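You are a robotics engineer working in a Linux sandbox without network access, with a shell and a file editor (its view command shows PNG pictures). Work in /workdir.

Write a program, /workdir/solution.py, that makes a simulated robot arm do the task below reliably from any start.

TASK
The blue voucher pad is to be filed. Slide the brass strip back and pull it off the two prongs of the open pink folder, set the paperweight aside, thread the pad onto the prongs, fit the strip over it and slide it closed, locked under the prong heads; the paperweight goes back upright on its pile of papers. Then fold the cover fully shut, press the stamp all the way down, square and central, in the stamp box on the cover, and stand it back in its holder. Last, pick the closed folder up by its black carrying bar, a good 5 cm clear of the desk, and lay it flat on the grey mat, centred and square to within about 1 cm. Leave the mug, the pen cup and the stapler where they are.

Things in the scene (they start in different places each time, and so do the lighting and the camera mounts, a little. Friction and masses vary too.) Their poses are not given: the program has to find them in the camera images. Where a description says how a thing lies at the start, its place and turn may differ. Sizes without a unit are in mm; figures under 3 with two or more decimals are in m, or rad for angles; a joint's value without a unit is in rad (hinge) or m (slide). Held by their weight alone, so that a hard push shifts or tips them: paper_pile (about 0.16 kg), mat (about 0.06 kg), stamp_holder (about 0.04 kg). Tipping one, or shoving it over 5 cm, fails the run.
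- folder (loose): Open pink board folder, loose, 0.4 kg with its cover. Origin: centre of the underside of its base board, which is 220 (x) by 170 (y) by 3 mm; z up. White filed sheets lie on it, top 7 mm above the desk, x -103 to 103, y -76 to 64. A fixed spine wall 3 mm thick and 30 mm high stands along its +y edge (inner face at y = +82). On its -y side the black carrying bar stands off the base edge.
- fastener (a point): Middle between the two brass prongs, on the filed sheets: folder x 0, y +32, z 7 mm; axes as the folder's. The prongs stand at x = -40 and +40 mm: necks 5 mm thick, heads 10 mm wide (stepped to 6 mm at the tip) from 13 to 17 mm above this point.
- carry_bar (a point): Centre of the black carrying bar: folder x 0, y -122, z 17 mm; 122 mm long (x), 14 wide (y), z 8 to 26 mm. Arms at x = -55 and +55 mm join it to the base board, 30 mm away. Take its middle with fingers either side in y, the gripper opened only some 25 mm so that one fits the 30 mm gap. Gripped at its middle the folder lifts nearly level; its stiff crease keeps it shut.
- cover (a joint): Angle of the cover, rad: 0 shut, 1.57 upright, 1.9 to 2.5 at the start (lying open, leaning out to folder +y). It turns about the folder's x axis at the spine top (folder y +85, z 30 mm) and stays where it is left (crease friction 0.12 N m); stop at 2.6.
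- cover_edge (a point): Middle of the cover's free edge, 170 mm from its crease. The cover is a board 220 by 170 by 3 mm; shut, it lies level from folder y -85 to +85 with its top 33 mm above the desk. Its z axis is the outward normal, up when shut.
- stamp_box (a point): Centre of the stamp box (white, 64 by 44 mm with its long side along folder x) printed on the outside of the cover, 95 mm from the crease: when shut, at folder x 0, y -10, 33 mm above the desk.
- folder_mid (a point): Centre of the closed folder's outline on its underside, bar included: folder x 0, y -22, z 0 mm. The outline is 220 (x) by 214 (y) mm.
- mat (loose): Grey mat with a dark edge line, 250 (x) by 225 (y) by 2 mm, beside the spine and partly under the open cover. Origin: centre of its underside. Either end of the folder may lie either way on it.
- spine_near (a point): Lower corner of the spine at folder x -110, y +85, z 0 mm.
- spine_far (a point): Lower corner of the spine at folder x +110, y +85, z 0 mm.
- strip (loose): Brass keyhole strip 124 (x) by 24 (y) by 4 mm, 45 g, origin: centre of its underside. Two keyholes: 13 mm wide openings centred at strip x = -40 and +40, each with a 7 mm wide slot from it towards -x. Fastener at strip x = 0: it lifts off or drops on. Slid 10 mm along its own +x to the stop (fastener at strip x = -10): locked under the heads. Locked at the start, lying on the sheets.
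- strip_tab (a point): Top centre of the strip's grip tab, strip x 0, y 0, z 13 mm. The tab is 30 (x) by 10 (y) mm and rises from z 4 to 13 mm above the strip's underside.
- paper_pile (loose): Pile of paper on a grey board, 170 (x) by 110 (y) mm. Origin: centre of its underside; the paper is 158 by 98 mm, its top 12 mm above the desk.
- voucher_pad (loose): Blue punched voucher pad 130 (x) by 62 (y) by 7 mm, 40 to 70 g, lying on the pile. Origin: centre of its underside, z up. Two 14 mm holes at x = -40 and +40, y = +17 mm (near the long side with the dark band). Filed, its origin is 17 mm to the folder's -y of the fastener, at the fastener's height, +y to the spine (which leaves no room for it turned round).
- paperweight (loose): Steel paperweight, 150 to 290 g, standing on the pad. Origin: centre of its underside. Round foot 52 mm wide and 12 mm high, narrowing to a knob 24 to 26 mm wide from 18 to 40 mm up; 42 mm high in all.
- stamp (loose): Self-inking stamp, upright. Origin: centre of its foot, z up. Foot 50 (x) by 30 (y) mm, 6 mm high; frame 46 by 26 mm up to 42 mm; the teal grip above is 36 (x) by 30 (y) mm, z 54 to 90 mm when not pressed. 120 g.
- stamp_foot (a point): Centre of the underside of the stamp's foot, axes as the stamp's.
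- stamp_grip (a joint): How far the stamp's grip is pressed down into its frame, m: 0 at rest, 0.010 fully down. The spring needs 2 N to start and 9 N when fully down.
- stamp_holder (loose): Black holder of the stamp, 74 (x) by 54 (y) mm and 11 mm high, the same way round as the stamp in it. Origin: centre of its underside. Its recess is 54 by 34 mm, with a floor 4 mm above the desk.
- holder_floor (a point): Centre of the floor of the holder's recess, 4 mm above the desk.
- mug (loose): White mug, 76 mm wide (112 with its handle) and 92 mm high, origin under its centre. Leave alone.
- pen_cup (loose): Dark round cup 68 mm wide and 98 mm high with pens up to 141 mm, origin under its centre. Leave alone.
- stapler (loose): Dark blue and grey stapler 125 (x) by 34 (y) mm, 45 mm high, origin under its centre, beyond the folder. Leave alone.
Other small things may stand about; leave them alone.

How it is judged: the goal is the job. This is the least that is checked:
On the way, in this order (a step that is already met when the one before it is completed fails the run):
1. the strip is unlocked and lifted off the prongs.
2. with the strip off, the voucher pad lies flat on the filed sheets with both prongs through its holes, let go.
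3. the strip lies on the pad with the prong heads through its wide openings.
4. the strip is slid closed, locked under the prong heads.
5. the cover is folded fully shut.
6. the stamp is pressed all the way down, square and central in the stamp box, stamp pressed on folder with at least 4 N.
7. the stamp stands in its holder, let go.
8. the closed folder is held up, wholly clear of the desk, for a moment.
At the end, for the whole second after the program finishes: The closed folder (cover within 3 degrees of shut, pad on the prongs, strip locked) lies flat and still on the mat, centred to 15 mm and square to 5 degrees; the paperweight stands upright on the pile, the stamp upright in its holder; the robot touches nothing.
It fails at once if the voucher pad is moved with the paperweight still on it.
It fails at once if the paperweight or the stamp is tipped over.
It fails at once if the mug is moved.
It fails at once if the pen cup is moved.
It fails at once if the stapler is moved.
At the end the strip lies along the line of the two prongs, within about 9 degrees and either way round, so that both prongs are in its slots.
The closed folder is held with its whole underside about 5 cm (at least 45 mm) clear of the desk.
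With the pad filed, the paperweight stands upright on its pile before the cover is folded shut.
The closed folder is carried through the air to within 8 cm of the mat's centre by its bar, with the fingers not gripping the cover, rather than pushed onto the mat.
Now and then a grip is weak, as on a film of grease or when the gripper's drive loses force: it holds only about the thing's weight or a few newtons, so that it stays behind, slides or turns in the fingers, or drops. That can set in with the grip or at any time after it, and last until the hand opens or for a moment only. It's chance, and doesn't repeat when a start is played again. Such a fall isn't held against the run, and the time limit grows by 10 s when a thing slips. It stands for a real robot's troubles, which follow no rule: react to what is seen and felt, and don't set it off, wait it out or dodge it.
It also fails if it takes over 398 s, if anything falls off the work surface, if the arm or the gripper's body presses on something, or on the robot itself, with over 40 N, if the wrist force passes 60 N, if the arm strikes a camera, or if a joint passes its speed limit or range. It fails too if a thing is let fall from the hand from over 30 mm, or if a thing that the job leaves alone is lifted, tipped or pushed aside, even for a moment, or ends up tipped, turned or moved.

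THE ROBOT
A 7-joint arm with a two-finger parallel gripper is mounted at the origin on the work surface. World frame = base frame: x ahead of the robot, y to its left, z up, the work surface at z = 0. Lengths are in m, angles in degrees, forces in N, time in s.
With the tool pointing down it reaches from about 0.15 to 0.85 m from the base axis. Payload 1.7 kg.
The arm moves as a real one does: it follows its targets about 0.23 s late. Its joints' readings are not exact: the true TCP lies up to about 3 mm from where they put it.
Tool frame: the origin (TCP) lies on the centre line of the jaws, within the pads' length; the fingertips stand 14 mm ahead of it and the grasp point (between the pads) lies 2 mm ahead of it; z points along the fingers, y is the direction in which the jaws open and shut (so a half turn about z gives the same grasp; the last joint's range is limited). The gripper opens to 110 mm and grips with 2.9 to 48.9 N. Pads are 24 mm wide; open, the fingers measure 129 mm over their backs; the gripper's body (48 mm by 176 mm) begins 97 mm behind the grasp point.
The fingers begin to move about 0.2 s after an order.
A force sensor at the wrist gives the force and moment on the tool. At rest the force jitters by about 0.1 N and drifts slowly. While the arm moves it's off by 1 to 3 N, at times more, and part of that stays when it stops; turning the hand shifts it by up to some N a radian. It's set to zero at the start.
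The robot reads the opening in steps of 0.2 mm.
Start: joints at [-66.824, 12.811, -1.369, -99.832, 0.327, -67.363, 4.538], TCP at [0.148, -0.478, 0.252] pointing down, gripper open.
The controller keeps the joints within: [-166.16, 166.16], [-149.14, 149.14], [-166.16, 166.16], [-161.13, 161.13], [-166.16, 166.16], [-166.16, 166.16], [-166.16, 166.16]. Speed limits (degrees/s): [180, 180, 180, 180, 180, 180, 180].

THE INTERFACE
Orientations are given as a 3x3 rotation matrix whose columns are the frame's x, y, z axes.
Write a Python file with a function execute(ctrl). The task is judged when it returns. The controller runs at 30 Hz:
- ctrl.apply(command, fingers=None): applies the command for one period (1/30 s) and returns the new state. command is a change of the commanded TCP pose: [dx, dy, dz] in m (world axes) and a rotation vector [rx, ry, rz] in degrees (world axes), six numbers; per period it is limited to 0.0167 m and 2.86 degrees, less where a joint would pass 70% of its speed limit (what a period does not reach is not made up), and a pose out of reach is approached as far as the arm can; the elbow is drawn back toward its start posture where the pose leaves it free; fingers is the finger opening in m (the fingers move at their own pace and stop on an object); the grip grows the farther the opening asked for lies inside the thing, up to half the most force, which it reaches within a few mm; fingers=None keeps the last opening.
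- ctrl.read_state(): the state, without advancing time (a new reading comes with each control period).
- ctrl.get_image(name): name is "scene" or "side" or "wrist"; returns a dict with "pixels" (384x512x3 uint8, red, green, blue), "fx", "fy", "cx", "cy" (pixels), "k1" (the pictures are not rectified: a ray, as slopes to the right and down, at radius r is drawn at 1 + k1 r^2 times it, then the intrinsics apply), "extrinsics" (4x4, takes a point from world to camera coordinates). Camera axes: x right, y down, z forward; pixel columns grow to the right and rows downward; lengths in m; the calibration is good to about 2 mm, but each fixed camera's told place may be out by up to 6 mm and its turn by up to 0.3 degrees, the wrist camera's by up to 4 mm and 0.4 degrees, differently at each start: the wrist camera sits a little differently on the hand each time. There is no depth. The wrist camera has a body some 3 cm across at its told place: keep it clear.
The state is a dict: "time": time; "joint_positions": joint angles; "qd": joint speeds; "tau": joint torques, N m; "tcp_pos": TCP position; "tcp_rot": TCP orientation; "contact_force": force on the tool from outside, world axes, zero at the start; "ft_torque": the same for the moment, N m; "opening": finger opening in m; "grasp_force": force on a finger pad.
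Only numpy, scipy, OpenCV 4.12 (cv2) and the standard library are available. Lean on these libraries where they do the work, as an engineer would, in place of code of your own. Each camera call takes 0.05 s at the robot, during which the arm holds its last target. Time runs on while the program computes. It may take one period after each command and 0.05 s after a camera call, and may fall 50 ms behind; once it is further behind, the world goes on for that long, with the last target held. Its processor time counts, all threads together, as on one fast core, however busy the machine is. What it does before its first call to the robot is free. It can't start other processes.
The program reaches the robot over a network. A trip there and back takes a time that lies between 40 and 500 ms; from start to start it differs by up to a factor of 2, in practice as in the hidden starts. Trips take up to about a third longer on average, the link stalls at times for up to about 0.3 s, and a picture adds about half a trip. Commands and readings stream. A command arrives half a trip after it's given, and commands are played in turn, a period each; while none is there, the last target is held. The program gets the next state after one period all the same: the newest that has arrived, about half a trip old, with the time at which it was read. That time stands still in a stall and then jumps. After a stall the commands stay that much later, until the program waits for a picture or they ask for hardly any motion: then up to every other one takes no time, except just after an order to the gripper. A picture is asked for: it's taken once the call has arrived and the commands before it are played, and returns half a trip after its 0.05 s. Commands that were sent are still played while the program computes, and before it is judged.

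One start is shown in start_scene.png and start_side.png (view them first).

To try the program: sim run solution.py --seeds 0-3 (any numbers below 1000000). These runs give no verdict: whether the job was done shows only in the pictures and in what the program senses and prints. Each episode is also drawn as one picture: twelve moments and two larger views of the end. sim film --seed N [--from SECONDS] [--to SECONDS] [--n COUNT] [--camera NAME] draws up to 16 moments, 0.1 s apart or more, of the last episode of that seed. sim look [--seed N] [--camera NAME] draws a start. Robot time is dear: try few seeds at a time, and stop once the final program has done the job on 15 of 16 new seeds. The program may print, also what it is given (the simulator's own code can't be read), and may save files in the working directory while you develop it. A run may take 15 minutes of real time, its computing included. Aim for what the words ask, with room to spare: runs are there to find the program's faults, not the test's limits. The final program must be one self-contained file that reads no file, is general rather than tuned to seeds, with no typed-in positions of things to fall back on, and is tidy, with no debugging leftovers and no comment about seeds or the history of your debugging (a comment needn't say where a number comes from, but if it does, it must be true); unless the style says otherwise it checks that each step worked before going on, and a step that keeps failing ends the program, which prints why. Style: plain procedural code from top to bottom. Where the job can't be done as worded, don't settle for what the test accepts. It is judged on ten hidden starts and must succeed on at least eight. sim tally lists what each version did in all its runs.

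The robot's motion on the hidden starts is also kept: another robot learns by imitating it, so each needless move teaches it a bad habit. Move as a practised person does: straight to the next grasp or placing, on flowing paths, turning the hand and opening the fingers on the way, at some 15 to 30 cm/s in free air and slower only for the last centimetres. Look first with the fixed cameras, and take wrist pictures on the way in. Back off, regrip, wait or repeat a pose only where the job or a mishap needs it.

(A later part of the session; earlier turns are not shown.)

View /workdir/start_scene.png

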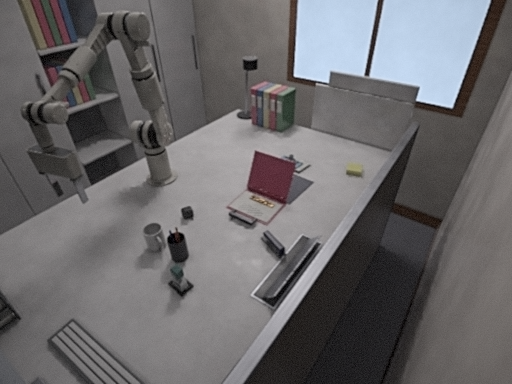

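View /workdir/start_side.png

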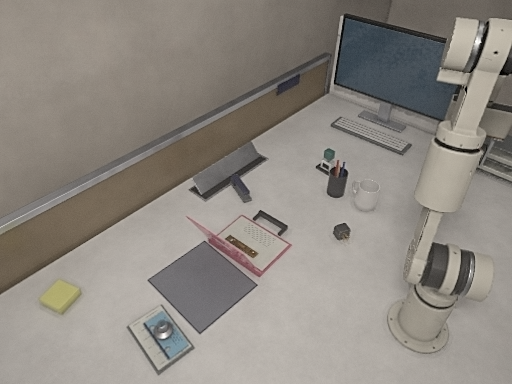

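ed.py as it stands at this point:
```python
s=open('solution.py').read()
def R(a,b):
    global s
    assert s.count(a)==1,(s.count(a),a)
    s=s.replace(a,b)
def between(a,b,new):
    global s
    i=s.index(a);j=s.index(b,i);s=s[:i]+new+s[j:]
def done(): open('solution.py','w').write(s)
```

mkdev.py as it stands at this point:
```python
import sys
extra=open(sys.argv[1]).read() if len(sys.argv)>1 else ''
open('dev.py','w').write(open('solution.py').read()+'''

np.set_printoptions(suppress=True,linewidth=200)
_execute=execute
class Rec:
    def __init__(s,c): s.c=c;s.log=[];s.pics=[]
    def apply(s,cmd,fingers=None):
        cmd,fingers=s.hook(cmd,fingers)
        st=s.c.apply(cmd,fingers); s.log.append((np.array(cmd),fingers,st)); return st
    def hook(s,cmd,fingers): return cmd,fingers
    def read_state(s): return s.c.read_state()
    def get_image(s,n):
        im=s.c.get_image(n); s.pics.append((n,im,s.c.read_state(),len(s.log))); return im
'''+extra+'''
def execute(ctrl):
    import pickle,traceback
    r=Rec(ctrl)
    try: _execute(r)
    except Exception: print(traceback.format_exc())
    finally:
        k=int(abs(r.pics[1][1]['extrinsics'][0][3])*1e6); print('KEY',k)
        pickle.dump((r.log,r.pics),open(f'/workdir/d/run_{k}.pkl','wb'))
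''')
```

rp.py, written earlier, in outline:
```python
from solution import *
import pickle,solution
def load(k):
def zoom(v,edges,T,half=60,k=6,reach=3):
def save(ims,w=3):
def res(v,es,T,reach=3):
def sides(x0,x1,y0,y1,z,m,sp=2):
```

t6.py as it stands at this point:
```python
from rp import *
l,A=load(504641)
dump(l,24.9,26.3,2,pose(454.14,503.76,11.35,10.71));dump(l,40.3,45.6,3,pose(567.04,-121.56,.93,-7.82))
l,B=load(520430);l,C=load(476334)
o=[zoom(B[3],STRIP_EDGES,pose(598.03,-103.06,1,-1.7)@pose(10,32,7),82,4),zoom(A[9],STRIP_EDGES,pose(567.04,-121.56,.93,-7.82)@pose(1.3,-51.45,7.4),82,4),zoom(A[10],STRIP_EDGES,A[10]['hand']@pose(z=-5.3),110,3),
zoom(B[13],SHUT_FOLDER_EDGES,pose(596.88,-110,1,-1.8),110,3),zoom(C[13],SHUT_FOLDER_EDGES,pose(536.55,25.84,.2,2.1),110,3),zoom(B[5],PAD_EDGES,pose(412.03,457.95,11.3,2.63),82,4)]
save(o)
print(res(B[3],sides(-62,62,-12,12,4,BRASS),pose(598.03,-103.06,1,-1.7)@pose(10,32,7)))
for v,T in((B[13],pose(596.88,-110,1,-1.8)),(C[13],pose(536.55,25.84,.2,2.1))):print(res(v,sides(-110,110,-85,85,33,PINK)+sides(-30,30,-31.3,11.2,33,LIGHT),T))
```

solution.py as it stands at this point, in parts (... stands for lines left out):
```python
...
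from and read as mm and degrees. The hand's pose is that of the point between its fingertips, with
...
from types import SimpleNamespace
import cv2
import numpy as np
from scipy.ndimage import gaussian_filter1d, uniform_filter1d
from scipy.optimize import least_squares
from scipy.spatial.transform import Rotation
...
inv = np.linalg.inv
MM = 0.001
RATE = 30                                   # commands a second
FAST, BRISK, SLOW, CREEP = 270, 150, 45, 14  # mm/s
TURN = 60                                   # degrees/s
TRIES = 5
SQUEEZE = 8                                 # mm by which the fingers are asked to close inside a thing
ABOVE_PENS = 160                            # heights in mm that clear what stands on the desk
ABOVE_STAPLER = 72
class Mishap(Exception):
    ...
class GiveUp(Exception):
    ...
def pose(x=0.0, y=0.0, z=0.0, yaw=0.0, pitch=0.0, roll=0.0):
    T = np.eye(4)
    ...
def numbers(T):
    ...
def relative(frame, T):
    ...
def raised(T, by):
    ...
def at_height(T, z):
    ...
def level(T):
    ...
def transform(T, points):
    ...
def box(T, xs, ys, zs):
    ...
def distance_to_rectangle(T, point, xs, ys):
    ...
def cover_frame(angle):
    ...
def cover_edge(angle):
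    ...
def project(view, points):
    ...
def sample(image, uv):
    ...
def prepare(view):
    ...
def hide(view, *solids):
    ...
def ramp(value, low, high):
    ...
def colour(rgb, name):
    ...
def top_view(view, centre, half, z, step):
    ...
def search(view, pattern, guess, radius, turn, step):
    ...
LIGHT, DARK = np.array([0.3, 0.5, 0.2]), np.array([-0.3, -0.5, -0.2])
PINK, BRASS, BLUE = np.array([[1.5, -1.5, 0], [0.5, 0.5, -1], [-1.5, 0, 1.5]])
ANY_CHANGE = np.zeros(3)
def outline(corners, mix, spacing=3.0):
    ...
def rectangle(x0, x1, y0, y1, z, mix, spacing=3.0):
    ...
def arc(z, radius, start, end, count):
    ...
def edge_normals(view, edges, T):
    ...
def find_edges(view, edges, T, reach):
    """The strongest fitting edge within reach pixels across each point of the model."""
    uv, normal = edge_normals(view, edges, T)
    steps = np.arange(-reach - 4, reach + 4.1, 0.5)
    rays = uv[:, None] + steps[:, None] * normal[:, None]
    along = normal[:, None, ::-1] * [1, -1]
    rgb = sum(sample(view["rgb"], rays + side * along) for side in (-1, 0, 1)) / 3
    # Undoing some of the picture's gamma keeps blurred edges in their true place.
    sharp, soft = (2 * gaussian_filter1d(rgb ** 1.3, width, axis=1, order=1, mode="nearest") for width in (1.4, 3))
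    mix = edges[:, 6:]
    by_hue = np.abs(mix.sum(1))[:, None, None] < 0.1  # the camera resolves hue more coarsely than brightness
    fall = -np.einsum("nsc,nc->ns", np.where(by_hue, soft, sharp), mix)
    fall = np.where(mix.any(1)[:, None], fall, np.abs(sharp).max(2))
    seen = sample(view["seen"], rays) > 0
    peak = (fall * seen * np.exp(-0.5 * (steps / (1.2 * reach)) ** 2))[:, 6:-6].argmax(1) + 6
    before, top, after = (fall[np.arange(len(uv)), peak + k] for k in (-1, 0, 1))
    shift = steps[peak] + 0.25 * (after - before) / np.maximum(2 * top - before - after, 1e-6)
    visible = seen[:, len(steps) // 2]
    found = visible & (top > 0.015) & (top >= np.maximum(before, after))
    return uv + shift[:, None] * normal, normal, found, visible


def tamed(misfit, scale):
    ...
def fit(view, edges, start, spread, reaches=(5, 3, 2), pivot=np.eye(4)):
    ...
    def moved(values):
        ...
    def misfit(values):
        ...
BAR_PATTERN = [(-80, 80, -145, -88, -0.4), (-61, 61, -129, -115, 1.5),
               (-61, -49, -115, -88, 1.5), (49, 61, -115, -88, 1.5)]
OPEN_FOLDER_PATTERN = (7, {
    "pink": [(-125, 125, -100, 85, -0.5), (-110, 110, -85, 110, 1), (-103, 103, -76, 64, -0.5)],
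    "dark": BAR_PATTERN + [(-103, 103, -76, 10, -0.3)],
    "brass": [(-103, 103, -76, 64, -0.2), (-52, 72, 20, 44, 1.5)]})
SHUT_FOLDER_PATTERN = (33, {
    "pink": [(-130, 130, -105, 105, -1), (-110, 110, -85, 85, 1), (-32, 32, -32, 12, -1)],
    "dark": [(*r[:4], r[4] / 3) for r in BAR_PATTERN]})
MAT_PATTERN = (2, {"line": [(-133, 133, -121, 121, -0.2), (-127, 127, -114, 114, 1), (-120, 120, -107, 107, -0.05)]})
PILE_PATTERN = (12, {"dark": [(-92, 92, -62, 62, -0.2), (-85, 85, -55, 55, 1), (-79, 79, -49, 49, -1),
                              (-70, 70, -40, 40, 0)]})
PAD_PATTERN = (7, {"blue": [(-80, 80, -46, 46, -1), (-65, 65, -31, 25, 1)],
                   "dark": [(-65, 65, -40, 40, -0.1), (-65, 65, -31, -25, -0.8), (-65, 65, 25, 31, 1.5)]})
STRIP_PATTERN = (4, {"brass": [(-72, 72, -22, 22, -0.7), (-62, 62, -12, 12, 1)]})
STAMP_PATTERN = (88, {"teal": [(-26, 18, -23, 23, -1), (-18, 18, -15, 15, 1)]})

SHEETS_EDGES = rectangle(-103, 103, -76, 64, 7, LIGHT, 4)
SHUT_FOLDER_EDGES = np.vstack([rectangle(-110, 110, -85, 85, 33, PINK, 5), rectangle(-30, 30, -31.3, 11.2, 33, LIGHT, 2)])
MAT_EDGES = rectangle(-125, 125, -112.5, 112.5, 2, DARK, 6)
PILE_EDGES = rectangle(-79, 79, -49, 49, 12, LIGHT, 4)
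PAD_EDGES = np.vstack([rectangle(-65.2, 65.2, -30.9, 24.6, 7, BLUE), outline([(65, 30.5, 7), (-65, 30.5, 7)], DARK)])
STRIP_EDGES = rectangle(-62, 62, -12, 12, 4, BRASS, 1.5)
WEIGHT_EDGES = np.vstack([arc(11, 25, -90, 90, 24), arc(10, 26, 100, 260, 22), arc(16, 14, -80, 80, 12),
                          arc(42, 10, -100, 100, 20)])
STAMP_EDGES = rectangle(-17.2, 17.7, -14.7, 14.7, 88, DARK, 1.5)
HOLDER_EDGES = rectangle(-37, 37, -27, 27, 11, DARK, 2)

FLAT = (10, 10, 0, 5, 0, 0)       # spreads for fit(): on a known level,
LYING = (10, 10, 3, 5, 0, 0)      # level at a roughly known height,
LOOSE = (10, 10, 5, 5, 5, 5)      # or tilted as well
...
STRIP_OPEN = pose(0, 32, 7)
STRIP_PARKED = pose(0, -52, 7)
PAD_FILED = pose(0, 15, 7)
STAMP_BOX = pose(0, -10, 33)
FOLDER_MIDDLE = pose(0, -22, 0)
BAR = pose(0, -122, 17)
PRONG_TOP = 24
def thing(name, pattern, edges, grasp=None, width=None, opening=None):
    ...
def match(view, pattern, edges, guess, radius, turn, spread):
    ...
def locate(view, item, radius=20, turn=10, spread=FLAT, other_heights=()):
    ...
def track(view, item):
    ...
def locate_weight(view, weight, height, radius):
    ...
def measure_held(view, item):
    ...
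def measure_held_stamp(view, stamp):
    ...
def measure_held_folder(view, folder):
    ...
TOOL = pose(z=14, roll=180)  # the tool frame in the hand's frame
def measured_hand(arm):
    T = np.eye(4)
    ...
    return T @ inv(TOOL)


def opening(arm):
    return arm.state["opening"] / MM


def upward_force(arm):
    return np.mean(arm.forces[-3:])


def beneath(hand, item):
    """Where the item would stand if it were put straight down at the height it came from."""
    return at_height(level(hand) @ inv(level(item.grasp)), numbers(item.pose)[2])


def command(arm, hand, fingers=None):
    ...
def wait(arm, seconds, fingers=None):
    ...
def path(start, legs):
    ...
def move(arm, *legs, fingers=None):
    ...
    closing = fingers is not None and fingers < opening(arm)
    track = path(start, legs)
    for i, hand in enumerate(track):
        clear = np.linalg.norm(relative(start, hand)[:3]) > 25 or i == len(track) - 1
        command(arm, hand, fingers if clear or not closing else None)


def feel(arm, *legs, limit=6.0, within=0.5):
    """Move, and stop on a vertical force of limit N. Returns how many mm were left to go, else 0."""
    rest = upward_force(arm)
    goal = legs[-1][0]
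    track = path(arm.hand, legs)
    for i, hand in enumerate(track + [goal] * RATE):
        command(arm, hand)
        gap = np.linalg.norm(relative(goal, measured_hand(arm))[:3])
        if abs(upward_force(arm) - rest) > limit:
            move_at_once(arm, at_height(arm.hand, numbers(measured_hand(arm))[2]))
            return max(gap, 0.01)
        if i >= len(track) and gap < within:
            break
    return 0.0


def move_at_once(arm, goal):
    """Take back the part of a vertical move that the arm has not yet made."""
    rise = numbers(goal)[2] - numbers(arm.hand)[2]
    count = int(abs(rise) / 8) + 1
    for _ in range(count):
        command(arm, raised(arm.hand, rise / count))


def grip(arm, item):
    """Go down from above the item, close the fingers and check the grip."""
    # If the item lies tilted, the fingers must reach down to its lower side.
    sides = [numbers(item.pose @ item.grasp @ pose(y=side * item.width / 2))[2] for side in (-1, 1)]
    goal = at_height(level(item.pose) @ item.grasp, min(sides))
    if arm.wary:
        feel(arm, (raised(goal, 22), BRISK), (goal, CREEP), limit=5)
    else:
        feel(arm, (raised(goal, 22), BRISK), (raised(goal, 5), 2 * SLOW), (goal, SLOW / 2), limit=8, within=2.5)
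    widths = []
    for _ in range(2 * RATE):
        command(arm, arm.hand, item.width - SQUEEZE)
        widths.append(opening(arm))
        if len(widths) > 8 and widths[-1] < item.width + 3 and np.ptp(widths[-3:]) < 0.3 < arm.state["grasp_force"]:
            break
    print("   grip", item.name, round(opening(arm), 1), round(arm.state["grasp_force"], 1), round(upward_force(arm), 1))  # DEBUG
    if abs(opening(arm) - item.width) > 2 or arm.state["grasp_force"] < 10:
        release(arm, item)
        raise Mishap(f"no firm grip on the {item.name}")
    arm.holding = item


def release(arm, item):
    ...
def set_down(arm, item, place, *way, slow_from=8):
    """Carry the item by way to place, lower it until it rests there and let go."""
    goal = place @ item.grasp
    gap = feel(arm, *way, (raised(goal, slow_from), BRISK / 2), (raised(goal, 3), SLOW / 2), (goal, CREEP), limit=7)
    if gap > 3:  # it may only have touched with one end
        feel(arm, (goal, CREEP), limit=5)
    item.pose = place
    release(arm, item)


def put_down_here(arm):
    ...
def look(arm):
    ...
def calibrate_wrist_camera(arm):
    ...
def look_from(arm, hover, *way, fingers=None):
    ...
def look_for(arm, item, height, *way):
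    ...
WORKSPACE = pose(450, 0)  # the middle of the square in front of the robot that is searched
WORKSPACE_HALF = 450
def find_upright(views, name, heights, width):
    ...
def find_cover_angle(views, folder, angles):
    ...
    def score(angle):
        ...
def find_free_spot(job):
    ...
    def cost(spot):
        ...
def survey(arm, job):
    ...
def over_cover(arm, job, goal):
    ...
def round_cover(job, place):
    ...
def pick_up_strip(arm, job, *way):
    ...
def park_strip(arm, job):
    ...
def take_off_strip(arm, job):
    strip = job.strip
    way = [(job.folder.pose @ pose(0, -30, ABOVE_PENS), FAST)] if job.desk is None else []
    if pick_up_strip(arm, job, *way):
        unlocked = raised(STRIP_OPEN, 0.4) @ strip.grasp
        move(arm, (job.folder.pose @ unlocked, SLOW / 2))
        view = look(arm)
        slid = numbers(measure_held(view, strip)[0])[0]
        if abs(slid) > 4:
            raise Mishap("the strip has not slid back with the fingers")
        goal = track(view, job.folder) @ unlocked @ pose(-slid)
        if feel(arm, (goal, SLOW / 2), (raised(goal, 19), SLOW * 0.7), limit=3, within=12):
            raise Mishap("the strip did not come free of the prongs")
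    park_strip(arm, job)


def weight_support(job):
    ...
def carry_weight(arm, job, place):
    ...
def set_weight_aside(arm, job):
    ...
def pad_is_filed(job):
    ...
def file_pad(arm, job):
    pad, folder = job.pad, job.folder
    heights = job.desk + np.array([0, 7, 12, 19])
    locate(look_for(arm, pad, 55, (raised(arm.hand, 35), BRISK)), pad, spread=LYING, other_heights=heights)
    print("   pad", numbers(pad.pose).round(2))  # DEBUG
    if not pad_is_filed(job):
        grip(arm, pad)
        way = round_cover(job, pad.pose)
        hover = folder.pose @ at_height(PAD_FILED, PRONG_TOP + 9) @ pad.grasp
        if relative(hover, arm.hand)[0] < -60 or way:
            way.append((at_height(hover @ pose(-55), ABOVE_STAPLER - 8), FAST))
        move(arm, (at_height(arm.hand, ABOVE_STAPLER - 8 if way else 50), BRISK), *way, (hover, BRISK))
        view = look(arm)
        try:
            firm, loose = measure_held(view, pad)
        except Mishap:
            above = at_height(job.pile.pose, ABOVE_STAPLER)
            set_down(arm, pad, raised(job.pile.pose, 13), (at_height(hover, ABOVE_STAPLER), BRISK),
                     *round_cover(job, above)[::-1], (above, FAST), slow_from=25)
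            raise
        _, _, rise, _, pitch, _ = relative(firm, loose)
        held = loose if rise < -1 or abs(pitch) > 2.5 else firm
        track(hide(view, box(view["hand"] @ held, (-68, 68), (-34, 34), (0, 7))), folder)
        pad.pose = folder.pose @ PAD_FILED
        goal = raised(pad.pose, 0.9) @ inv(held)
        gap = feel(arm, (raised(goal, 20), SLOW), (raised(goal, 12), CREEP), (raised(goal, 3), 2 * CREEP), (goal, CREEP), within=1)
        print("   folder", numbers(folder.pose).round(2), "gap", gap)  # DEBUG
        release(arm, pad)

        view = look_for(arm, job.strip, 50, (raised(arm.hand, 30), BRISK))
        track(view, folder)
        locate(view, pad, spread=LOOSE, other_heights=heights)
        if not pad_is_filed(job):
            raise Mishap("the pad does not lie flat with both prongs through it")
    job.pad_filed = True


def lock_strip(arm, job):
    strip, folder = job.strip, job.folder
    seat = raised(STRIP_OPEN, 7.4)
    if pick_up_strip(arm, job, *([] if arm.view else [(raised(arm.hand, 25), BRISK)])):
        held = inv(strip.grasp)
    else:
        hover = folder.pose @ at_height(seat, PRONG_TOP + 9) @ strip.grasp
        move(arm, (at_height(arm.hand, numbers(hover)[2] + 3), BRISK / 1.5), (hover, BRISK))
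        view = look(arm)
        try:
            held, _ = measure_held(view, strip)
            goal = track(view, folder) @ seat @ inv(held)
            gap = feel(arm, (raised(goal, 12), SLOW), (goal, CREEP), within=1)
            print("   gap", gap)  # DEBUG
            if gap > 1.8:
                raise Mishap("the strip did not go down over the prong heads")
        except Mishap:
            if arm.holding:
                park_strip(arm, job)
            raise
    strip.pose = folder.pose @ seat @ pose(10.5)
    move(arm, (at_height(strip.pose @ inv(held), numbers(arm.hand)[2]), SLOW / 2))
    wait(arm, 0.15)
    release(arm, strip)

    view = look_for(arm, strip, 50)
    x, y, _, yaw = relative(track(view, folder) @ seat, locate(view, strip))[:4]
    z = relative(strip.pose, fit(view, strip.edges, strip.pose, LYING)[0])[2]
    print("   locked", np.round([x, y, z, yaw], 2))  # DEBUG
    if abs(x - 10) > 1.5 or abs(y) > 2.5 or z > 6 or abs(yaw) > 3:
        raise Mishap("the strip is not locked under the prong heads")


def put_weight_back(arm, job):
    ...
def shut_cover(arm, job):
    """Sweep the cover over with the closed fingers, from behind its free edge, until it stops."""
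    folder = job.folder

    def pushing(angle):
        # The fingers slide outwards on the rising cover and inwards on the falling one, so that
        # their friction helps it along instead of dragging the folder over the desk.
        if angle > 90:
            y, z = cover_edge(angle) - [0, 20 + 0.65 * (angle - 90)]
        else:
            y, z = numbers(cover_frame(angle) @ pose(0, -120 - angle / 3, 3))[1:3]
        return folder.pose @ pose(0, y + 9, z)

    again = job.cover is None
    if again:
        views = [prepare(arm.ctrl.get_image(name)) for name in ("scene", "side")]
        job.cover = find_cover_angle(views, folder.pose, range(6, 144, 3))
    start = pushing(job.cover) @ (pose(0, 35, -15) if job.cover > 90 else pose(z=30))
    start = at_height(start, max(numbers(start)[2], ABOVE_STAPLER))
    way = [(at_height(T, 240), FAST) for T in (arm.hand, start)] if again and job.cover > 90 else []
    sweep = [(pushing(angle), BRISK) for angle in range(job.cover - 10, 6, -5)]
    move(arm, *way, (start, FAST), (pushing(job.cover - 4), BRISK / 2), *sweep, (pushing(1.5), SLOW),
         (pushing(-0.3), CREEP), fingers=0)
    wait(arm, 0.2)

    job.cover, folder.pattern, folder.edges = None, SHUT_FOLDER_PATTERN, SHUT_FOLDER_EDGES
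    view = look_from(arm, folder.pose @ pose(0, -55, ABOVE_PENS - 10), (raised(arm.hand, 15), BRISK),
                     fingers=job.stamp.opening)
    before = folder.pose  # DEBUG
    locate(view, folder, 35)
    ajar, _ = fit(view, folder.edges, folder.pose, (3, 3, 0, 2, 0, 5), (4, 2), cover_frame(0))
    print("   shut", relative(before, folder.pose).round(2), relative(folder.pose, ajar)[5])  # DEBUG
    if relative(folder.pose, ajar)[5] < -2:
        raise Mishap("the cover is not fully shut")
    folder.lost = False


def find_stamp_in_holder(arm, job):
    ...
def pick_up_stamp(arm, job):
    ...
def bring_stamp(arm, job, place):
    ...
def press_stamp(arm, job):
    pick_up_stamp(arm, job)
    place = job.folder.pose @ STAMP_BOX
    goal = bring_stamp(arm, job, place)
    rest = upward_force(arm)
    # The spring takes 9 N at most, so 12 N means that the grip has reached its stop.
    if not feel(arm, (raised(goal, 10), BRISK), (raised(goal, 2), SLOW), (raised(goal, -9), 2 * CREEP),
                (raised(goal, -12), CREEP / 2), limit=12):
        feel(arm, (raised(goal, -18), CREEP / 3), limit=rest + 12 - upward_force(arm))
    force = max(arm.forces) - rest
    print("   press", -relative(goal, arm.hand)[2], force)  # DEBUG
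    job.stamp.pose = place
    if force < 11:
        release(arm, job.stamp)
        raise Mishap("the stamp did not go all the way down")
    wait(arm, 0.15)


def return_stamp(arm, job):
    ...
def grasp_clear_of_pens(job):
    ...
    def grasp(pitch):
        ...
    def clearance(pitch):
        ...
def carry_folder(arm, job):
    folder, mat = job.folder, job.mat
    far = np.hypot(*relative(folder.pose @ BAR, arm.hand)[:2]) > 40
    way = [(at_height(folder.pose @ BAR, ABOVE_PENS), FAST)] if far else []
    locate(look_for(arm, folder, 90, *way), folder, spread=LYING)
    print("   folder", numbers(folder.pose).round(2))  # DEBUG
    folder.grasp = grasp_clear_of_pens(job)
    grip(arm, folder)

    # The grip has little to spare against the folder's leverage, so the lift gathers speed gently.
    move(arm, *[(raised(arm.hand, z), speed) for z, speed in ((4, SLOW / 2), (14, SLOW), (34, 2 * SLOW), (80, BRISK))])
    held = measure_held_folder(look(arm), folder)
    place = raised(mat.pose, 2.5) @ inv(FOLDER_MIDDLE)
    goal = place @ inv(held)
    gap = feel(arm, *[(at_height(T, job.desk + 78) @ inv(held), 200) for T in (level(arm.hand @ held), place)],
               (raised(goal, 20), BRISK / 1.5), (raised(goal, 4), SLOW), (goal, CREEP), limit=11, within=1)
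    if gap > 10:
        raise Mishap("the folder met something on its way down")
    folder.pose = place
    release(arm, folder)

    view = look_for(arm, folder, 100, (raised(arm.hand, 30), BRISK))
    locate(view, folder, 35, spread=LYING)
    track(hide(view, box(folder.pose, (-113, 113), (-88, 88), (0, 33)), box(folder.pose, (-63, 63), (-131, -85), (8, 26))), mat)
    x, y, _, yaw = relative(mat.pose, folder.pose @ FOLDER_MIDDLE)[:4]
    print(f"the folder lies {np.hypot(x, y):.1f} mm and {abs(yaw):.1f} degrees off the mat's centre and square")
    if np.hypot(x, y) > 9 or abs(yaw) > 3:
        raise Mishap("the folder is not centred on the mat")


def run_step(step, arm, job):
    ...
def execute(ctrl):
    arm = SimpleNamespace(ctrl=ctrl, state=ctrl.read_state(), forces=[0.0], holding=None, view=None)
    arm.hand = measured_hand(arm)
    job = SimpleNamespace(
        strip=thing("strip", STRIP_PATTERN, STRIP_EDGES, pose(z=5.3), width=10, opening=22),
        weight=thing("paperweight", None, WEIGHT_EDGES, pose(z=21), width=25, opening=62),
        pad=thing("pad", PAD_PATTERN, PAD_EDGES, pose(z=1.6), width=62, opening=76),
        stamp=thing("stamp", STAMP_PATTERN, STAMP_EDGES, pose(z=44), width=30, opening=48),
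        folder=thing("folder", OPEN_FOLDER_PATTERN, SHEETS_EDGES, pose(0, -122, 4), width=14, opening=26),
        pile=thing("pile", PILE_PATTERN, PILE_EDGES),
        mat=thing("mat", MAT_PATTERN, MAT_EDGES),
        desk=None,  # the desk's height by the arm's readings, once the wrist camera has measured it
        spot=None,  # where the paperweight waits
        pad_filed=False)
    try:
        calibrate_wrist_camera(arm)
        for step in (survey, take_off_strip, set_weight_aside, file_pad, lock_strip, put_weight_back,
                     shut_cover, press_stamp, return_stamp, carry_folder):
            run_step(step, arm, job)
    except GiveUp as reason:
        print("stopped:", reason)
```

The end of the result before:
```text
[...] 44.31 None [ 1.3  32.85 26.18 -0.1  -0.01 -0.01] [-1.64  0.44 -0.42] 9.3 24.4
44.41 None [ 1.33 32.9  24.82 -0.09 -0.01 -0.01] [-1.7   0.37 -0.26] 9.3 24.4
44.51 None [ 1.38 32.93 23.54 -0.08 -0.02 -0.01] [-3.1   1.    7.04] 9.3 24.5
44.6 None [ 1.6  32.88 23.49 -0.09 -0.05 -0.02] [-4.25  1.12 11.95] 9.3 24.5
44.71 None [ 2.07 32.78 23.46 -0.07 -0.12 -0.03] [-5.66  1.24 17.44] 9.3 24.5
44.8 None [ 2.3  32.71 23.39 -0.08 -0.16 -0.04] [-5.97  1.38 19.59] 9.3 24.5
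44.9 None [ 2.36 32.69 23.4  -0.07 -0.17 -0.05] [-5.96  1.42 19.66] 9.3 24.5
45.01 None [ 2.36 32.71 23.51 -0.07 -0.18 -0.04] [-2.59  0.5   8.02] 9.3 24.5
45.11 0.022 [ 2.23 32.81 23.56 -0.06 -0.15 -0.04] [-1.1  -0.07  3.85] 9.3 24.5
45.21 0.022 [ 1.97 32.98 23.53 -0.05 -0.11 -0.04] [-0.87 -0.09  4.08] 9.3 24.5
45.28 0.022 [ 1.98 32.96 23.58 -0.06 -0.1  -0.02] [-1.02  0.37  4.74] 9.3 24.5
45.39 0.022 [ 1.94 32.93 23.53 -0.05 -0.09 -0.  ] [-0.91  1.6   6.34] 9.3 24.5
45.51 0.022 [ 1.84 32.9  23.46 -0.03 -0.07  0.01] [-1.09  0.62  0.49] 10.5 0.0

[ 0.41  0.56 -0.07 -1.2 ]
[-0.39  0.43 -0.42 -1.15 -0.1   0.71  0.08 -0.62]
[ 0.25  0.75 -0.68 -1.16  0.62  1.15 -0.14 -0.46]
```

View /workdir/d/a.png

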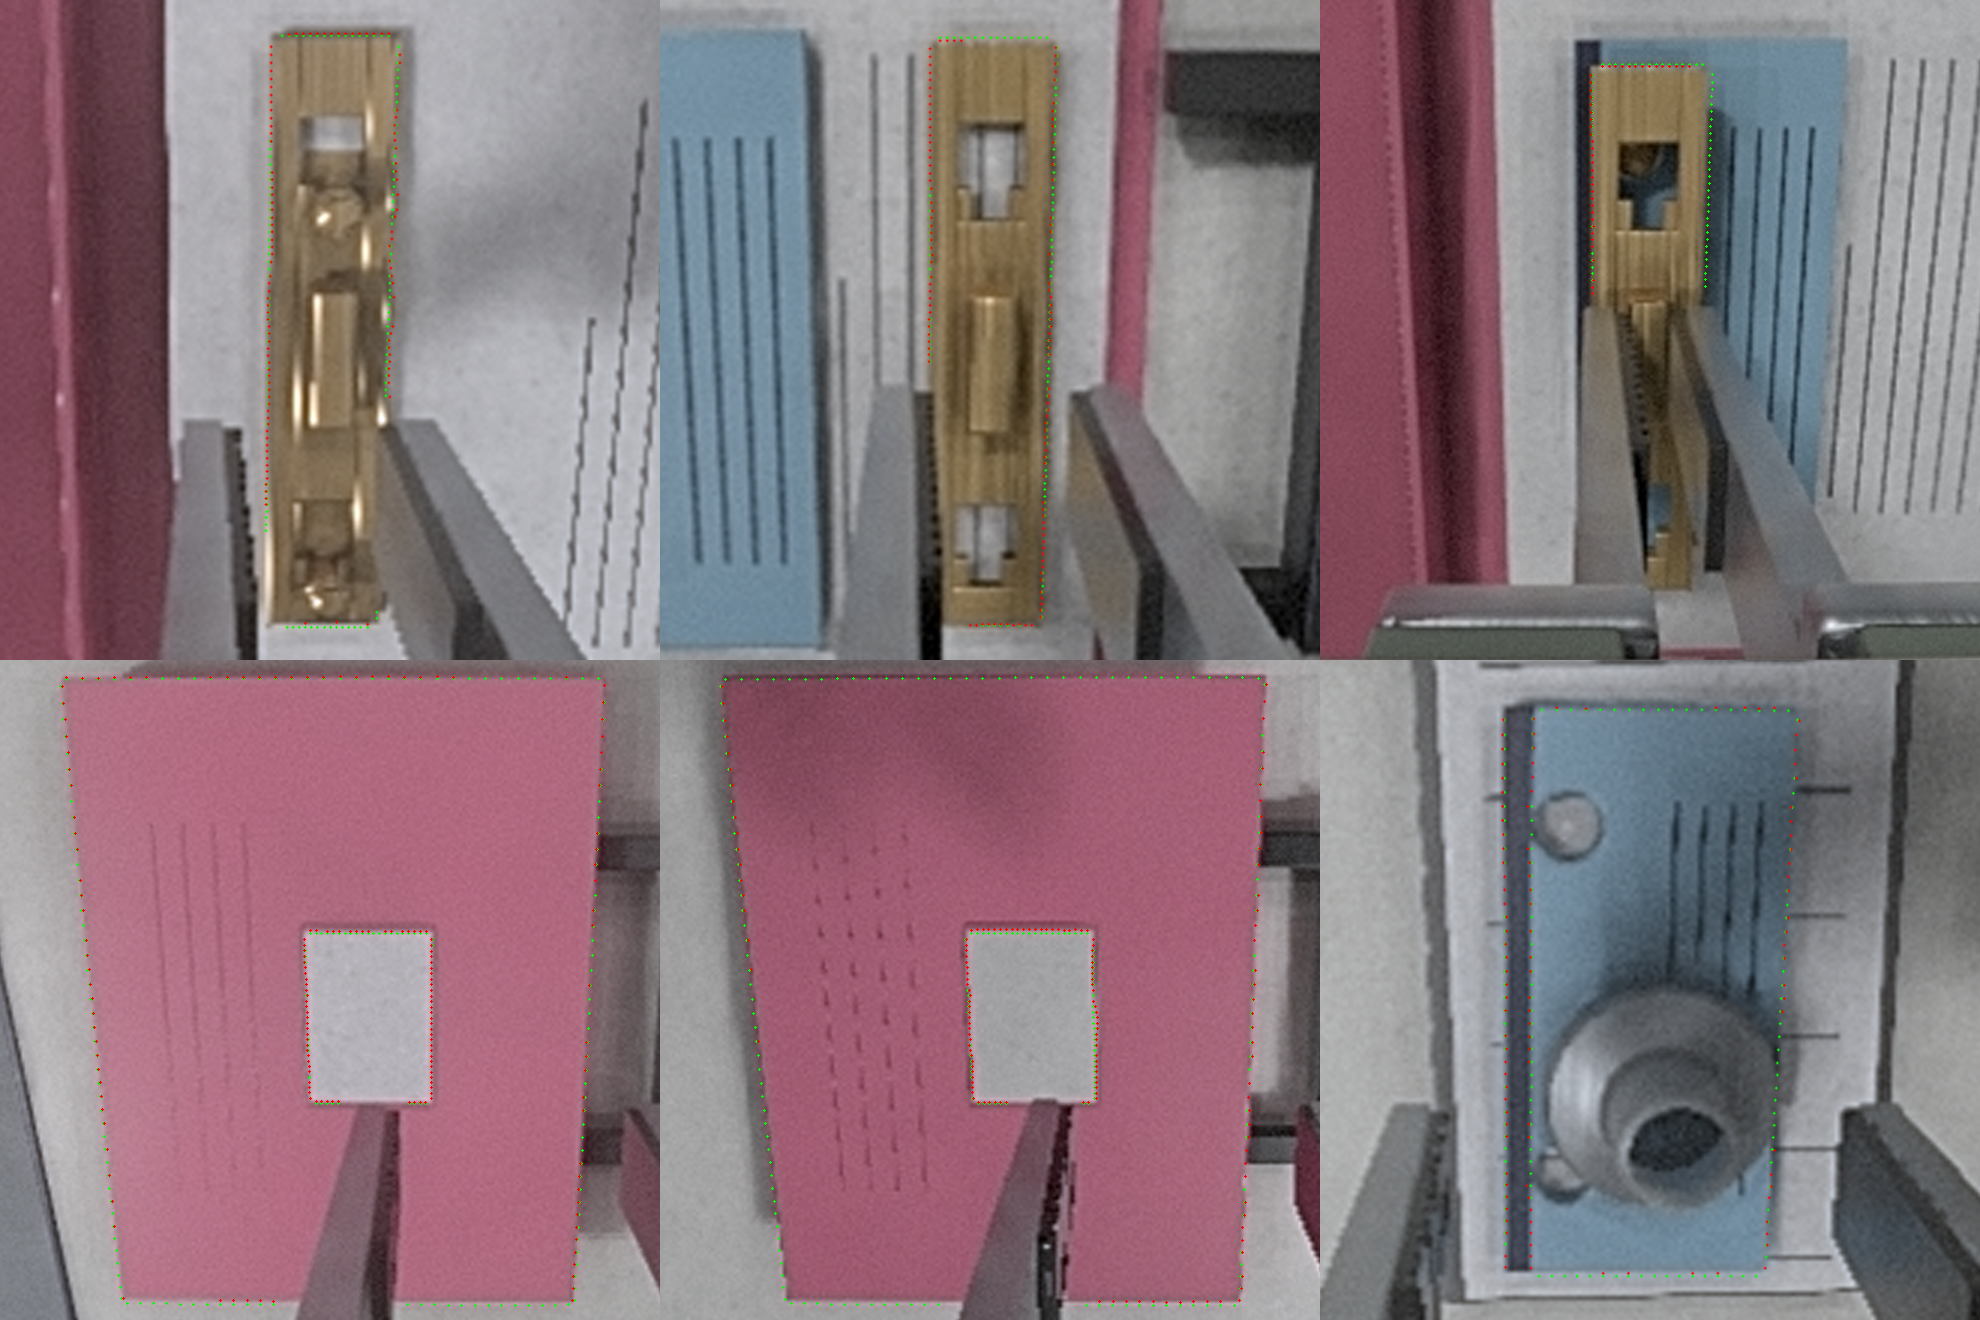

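```bash
cd /workdir; python3 - <<'E'
from ed import *
between("    peak = (fall * seen","    before, top, after",'''    crest = (fall >= np.roll(fall, 1, 1)) & (fall >= np.roll(fall, -1, 1)) & seen & (np.abs(steps) <= reach + 0.5)
    peak = (fall * crest * np.exp(-0.5 * (steps / (1.2 * reach)) ** 2))[:, 1:-1].argmax(1) + 1
''')
R("visible & (top > 0.015) & (top >= np.maximum(before, after))","visible & (top > 0.02) & crest[np.arange(len(uv)), peak]")
R("rectangle(-79, 79, -49, 49, 12, LIGHT, 4)","rectangle(-79, 79, -49, 49, 10.7, LIGHT, 4)")
R("24.6, 7, BLUE), outline([(65, 30.5, 7), (-65, 30.5, 7)], DARK)","24.6, 5.8, BLUE),\n                       outline([(65, 30.5, 5.8), (-65, 30.5, 5.8)], DARK)")
R("\nSHEETS_EDGES","\n# Some sizes are those of the edges as they show in the pictures, a little off the nominal ones.\nSHEETS_EDGES")
R("pose(z=1.6)","pose(z=1.3)");R("raised(pad.pose, 0.9)","raised(pad.pose, 0.7)")
between("def upward_force","def beneath",'''def push(arm):
    """Upward force on the hand since the last picture, N."""
    return np.mean(arm.forces[-3:]) - arm.forces[0]


''')
between("def feel(","def grip(",'''def feel(arm, *legs, limit=6.0, within=0.5):
    """Move, and near the goal stop on a push of limit N (a pull, if negative).

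    Returns how many mm were left to go at such a stop, else 0.
    """
    goal = legs[-1][0]
    track = path(arm.hand, legs)
    for i, hand in enumerate(track + [goal] * RATE):
        command(arm, hand)
        gap = np.linalg.norm(relative(goal, measured_hand(arm))[:3])
        if gap < 35 and push(arm) / limit > 1:
            # Take back the part of the move that the arm has not yet made.
            back = numbers(measured_hand(arm))[2] + np.copysign(0.3, limit) - numbers(arm.hand)[2]
            count = int(abs(back) / 8) + 1
            for _ in range(count):
                command(arm, raised(arm.hand, back / count))
            return max(gap, 0.01)
        if i >= len(track) and gap < within:
            break
    return 0.0


''')
R("round(upward_force(arm), 1)","round(push(arm), 1)")
R("(goal, CREEP), limit=7)","(goal, CREEP), limit=5)")
R('''        feel(arm, (goal, CREEP), limit=5)
    item.pose''','''        wait(arm, 0.5)
        feel(arm, (goal, CREEP), limit=12)
    item.pose''')
R("limit=3, within=12","limit=-3, within=12")
R("if gap > 1.8:","if gap > 6:  # on the heads it would stop 8 mm short or more")
R("    rest = upward_force(arm)\n    # The spring","    # The spring")
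R("limit=rest + 12 - upward_force(arm))","limit=12)")
R("max(arm.forces) - rest","max(arm.forces) - arm.forces[0]")
R("folder, spread=LYING)\n    print","folder, spread=LYING if arm.wary else FLAT)\n    print")
R("locate(view, folder, 35, spread=LYING)","locate(view, folder, 35)")
R("place = raised(mat.pose, 2.5)","place = raised(mat.pose, 2)")
done()
E
cat > inj.py <<'E'

# development only: open the fingers briefly at chosen moments to imitate a drop
PLAN=PLANS[0]
def _hook(s,cmd,f):
    st=s.log[-1][2] if s.log else None
    s.__dict__.setdefault('n',0);s.__dict__.setdefault('plan',list(PLAN));s.__dict__.setdefault('ask',None)
    if f is not None: s.ask=f; s.moved=np.zeros(3)
    elif s.ask is not None: s.moved=s.moved+np.array(cmd[:3])*1e3
    if s.n>0:
        s.n-=1
        return cmd,(s.wide if s.n else s.ask) if f is None else f
    if s.plan and st is not None and s.ask is not None and st['grasp_force']>10:
        w,dist,skip=s.plan[0]
        if abs(s.ask*1e3+8-w)<.6 and np.linalg.norm(s.moved)>dist and st['time']>skip:
            s.plan.pop(0);s.n=4;s.wide=(w+2.5)/1e3;print('INJECT',w,round(st['time'],1));return cmd,s.wide
    return cmd,f
Rec.hook=_hook
E
(echo "PLANS=[[(10,45,0),(25,70,0),(62,330,0),(10,65,45),(30,6,0),(14,140,0)]]"; cat inj.py) > inj1.py
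python3 mkdev.py inj1.py; time sim run dev.py --seeds 1-2 | grep -v "track folder [01]\.[09]"; sim tally | tail -2
```

```text
seed 1: ran (132.12 s, 1.84 s of it while the program computed)
  peaks (forces smoothed over 0.04 s; joint_speed as a share of its limit): {'wrist_N': 25.99, 'joint_speed': 0.29}
  printed:
       survey [[559.0, -43.0, 16.0], [458.0, 367.0, 13.0], [462.0, 375.0, 9.0], [574.0, 187.0, -2.0], [555.0, -290.0, 0.0], [605.0, -385.0, 0.0]] 141 0.58 0.44 0.95
      0.0 s  survey: done
          locate folder 1.0
          locate strip 0.97
       folder [556.12 -47.32   0.79  16.49   0.     0.  ] strip [ 9.9  31.76  7.    0.15  0.    0.  ]
       grip strip 9.8 24.5 0.4
       held strip [ 0.16  0.    0.   -0.04  0.    0.  ] 0.98 [-0.26 -0.12 -1.38 -0.19  2.29  0.  ]
    INJECT 10 10.0
     10.6 s  take off strip: the strip slipped from the fingers
          locate strip 1.0
          locate strip 1.0
       folder [555.59 -47.67   0.79  16.51   0.     0.  ] strip [ 1.58 -9.79  7.    1.74  0.    0.  ]
       grip strip 9.8 24.4 0.3
     19.8 s  take off strip: done
          locate pile 1.0
          locate pad 0.9
          weight 0.74
       pile [467.14 374.85   0.64  10.12   0.     0.  ] weight [18.7 -3.2  7.   0.   0.   0. ] spot [  0. 110.   0.  -0.   0.   0.]
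       grip paperweight 24.4 24.2 -0.7
    INJECT 25 26.2
     26.9 s  set weight aside: the paperweight slipped from the fingers
          weight 0.74
          weight 0.86
       pile [467.14 374.85   0.64  10.12   0.     0.  ] weight [ 16.9  92.4 -12.    0.    0.    0. ] spot [  0. 110.   0.  -0.   0.   0.]
       grip paperweight 24.4 24.3 0.3
     36.6 s  set weight aside: done
          locate pad 0.96
       pad [463.12 366.01  12.35  14.28   0.     0.  ]
       filed [ 28.91 407.9    4.57  -2.23   0.     0.  ]
       grip pad 61.8 24.4 0.6
     40.9 s  file pad: the pad slipped from the fingers
          locate pad 0.96
       pad [463.05 364.64  12.34  14.24   0.     0.  ]
       filed [ 28.46 406.61   4.55  -2.27   0.     0.  ]
       grip pad 61.8 24.4 -0.1
    INJECT 62 47.3
     48.0 s  file pad: the pad slipped from the fingers
          locate pad 0.96
       pad [314.99  56.57   0.08  16.25   0.     0.  ]
       filed [-201.05  153.32   -7.71   -0.26    0.      0.  ]
       grip pad 61.6 24.4 -0.2
       held pad [ 0.7  -0.11  0.   -0.01  0.   -0.  ] 0.96 [ 0.76 -0.1   0.45 -0.   -0.16 -0.  ]
       folder [555.71 -47.2    0.79  16.5    0.     0.  ] gap 0.0
          locate pad 0.94
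       filed [-0.01  0.25 -0.11 -0.19 -0.55  0.89]
     61.5 s  file pad: done
          locate strip 1.0
       folder [555.11 -48.01   0.79  16.52   0.     0.  ] strip [  0.75 -52.2    7.4    0.11   0.     0.  ]
       grip strip 9.8 24.5 1.5
    INJECT 10 64.3
       held strip [1.9  0.47 0.   0.29 0.   0.  ] 0.12 [ 1.83  0.51 -0.44  0.31  0.36  0.  ]
     65.4 s  lock strip: the strip slipped from the fingers
          locate strip 0.92
          locate strip 1.0
       folder [555.8  -47.42   0.79  16.54   0.     0.  ] strip [-0.34 12.08 14.    0.27  0.    0.  ]
       grip strip 9.8 24.4 -0.0
       held strip [ 0.2  -0.02  0.   -0.    0.   -0.  ] 1.0 [-0.09 -0.09 -0.67 -0.09  1.62  0.  ]
       gap 0.0
          locate strip 1.0
       locked [10.11 -0.23 -1.73  0.19]
     77.6 s  lock strip: done
          weight 0.85
       weight [-0.  -0.   0.   4.2  0.   0. ]
       grip paperweight 24.6 24.2 -0.0
          weight 0.85
       weight [ 0.6 -0.  12.   4.2  0.   0. ]
     87.5 s  put weight back: done
          locate folder 1.0
       shut [-0.81 -3.69  0.   -0.14  0.    0.  ] 0.516273715684852
     93.9 s  shut cover: done
       holder [ 548.37 -286.66    0.79  -19.09    0.      0.  ] [-0.08  0.39  4.   -0.02  0.    0.  ] 0.94 0.75188273 [ 7. -1. -1. 19.  0.  0.]
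       grip stamp 29.9 24.4 -1.0
    INJECT 30 98.4
       held stamp -26.99997341700334 25.1
       press 7.111755229512837 18.323646470435754
    102.5 s  press stamp: done
       held stamp -25.999999119731406 24.7
          locate stamp 0.9
       stamp 0.0 [-2.05 -1.08  0.   -1.17  0.    0.  ]
    108.4 s  return stamp: done
          locate folder 1.0
       folder [556.5  -52.07   0.79  16.44   0.     0.  ]
       cup [ -48. -211.  -18.  -16.    0.    0.] 0 91.3045805885063
       grip folder 13.9 24.4 -0.1
       hanging [ 0.95 -0.34 -0.78  0.1   0.25 -6.36] 1.0
    INJECT 14 115.3
    115.8 s  carry folder: the folder is twisting out of the fingers
          locate folder 1.0
       folder [577.37 175.99   1.98   0.32   0.     0.  ]
       cup [  25. -439.  -19.   -0.    0.    0.] 0 317.13258196749405
       grip folder 13.9 24.4 0.2
       hanging [ 0.15 -0.31  0.36  0.02  0.1  -2.35] 1.0
          locate folder 1.0
          track mat 1.0
    the folder lies 1.2 mm and 0.9 degrees off the mat's centre and square
    130.5 s  carry folder: done
    KEY 505527
seed 2: ran (54.32 s, 0.87 s of it while the program computed)
  peaks (forces smoothed over 0.04 s; joint_speed as a share of its limit): {'wrist_N': 2.57, 'joint_speed': 0.15}
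  printed:
       survey [[490.0, -128.0, -28.0], [535.0, 478.0, 12.0], [531.0, 480.0, 13.0], [481.0, 253.0, -1.0], [490.0, -400.0, 0.0], [630.0, -380.0, 0.0]] 119 0.64 0.42 1.0
      0.0 s  survey: done
          locate folder 0.99
          locate strip 1.0
       folder [ 489.44 -133.34    0.29  -26.75    0.      0.  ] strip [ 9.99 31.93  7.   -0.05  0.    0.  ]
       grip strip 9.8 24.4 0.5
       held strip [ 0.02 -0.02  0.   -0.09  0.    0.  ] 1.0 [ 0.03  0.21  2.1  -0.24  1.17 -0.  ]
    INJECT 10 8.8
      9.4 s  take off strip: the strip slipped from the fingers
          locate strip 1.0
          locate strip 1.0
       folder [ 488.78 -133.35    0.29  -26.69    0.      0.  ] strip [ 0.62 -9.78  7.   -0.41  0.    0.  ]
       grip strip 9.8 24.4 0.5
     18.4 s  take off strip: done
          locate pile 0.97
          locate pad 0.88
          weight 0.85
       pile [524.98 471.68   0.16  13.81   0.     0.  ] weight [-0.  4.  7.  0.  0.  0.] spot [-135.    0.    0.    0.    0.    0.]
       grip paperweight 24.6 24.2 0.2
    INJECT 25 25.3
     26.0 s  set weight aside: the paperweight slipped from the fingers
          weight 0.49
          weight 0.58
       pile [524.98 471.68   0.16  13.81   0.     0.  ] weight [-151.4   -6.1  -12.     0.     0.     0. ] spot [-135.    0.    0.    0.    0.    0.]
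       grip paperweight 50.5 24.4 0.5
     34.6 s  set weight aside: no firm grip on the paperweight
          weight 0.6
       pile [524.98 471.68   0.16  13.81   0.     0.  ] weight [-152.1   -5.8  -12.     0.     0.     0. ] spot [-135.    0.    0.    0.    0.    0.]
       grip paperweight 50.5 24.4 1.7
     40.8 s  set weight aside: no firm grip on the paperweight
          weight 0.64
       pile [524.98 471.68   0.16  13.81   0.     0.  ] weight [-152.3   -5.9  -12.     0.     0.     0. ] spot [-135.    0.    0.    0.    0.    0.]
       grip paperweight 50.5 24.4 0.7
     46.9 s  set weight aside: no firm grip on the paperweight
          weight 0.59
       pile [524.98 471.68   0.16  13.81   0.     0.  ] weight [-151.9   -5.7  -12.     0.     0.     0. ] spot [-135.    0.    0.    0.    0.    0.]
       grip paperweight 51.0 4.9 0.8
     52.8 s  set weight aside: no firm grip on the paperweight
    stopped: the step 'set weight aside' failed 5 times
    KEY 497252
seed 1 drawn, picture: /workdir/pics/film_35_1.png
seed 2 drawn, picture: /workdir/pics/film_35_2.png
2 run
version 10, dev.py: 2 runs, on seeds 1-2; peak wrist force 26 N, highest fall 52 mm, largest shift of a thing to be left alone 0 mm
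The program as it stands hasn't run.

real	2m12.518s
user	0m0.036s
sys	0m0.000s
```

```bash
cd /workdir; sim film --seed 2 --from 24.9 --to 26.2 --n 12 --camera wrist; cat > t6.py <<'E'
from rp import *
l,A=load(497252)
dump(l,24.3,26,2,pose(524.98,471.68,0.16,13.81))
E
python3 t6.py
```

View /workdir/pics/part_6_2.png

```text
picture: /workdir/pics/part_6_2.png
24.35 0.017 [ 3.94  0.85 39.95 -2.07  0.   -0.01] [0.23 1.36 0.36] 24.6 24.2
24.42 0.017 [ 3.91  0.91 39.91 -2.07  0.01 -0.01] [-0.29  1.35  0.36] 24.6 24.2
24.48 None [ 3.93  0.89 39.95 -2.07  0.01 -0.01] [-0.3   1.44  0.31] 24.6 24.2
24.55 None [ 3.92  0.87 39.9  -2.07  0.01 -0.01] [-0.21  1.46  0.23] 24.6 24.2
24.62 None [ 3.91  0.86 39.9  -2.07  0.02 -0.01] [-0.31  1.45  0.21] 24.6 24.2
24.68 None [ 3.95  0.87 39.93 -2.07  0.01 -0.01] [-0.32  1.38  0.25] 24.6 24.2
24.75 None [ 3.96  0.91 39.95 -2.07  0.01 -0.01] [-0.3   1.49 -0.57] 24.6 24.2
24.82 None [ 4.    0.88 40.04 -2.08  0.01 -0.  ] [-0.11  1.55 -1.82] 24.6 24.1
24.88 None [ 3.99  0.93 40.36 -2.07  0.02 -0.  ] [ 0.21  1.83 -1.77] 24.6 24.1
24.95 None [ 3.49  0.69 41.56 -2.07  0.13 -0.06] [ 0.33  1.88 -2.44] 24.6 24.1
25.02 None [ 3.33  0.6  44.81 -2.07  0.16 -0.08] [ 0.05  2.02 -2.62] 24.6 24.1
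25.06 None [ 3.46  0.65 47.82 -2.07  0.13 -0.07] [-0.32  1.67 -2.51] 24.6 24.1
25.06 None [ 3.46  0.65 47.82 -2.07  0.13 -0.07] [-0.32  1.67 -2.51] 24.6 24.1
25.23 None [ 2.25  1.34 62.05 -2.1  -0.11  0.06] [ 0.56  1.88 -1.8 ] 24.6 24.1
25.29 None [-0.96  1.49 66.37 -2.08 -0.18  0.11] [ 0.39  1.85 -1.98] 24.6 24.1
25.35 0.0275 [-5.49  1.21 68.51 -2.07 -0.09  0.04] [-0.71  1.27 -2.  ] 24.6 24.1
25.42 0.0275 [-10.73   1.03  69.74  -2.06  -0.04   0.01] [ 0.41  1.66 -1.79] 24.6 24.1
25.48 0.017 [-16.21   1.03  70.11  -2.07  -0.05   0.02] [-0.23  1.58 -1.52] 24.6 24.1
25.55 None [-25.25   0.86  70.08  -2.07   0.    -0.01] [ 0.04  1.44 -1.85] 24.6 24.1
25.62 None [-34.14   0.85  70.03  -2.05   0.02  -0.02] [ 0.05  1.74 -1.99] 24.6 24.1
25.68 None [-43.55   0.83  69.8   -2.04   0.03  -0.03] [ 0.13  1.65 -1.41] 24.6 24.1
25.75 None [-53.12   0.88  69.59  -2.03   0.03  -0.03] [ 0.36  1.15 -1.36] 24.6 24.1
25.82 None [-62.83   0.87  69.38  -2.03   0.02  -0.03] [-0.06  1.81 -0.05] 26.4 0.0
25.88 None [-71.18   0.92  69.39  -2.02  -0.02  -0.01] [ 0.18  1.27 -0.07] 27.2 0.0
25.95 None [-82.27   0.9   69.12  -2.02  -0.04   0.  ] [-0.09  1.68 -0.13] 23.9 0.0
```

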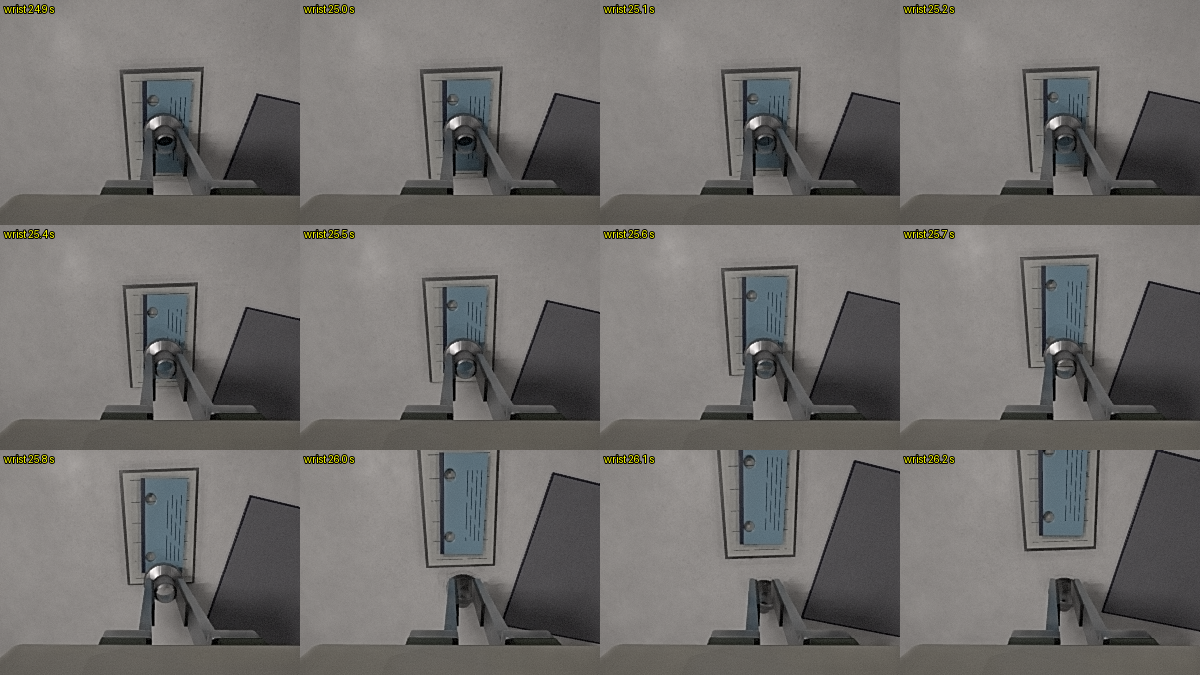

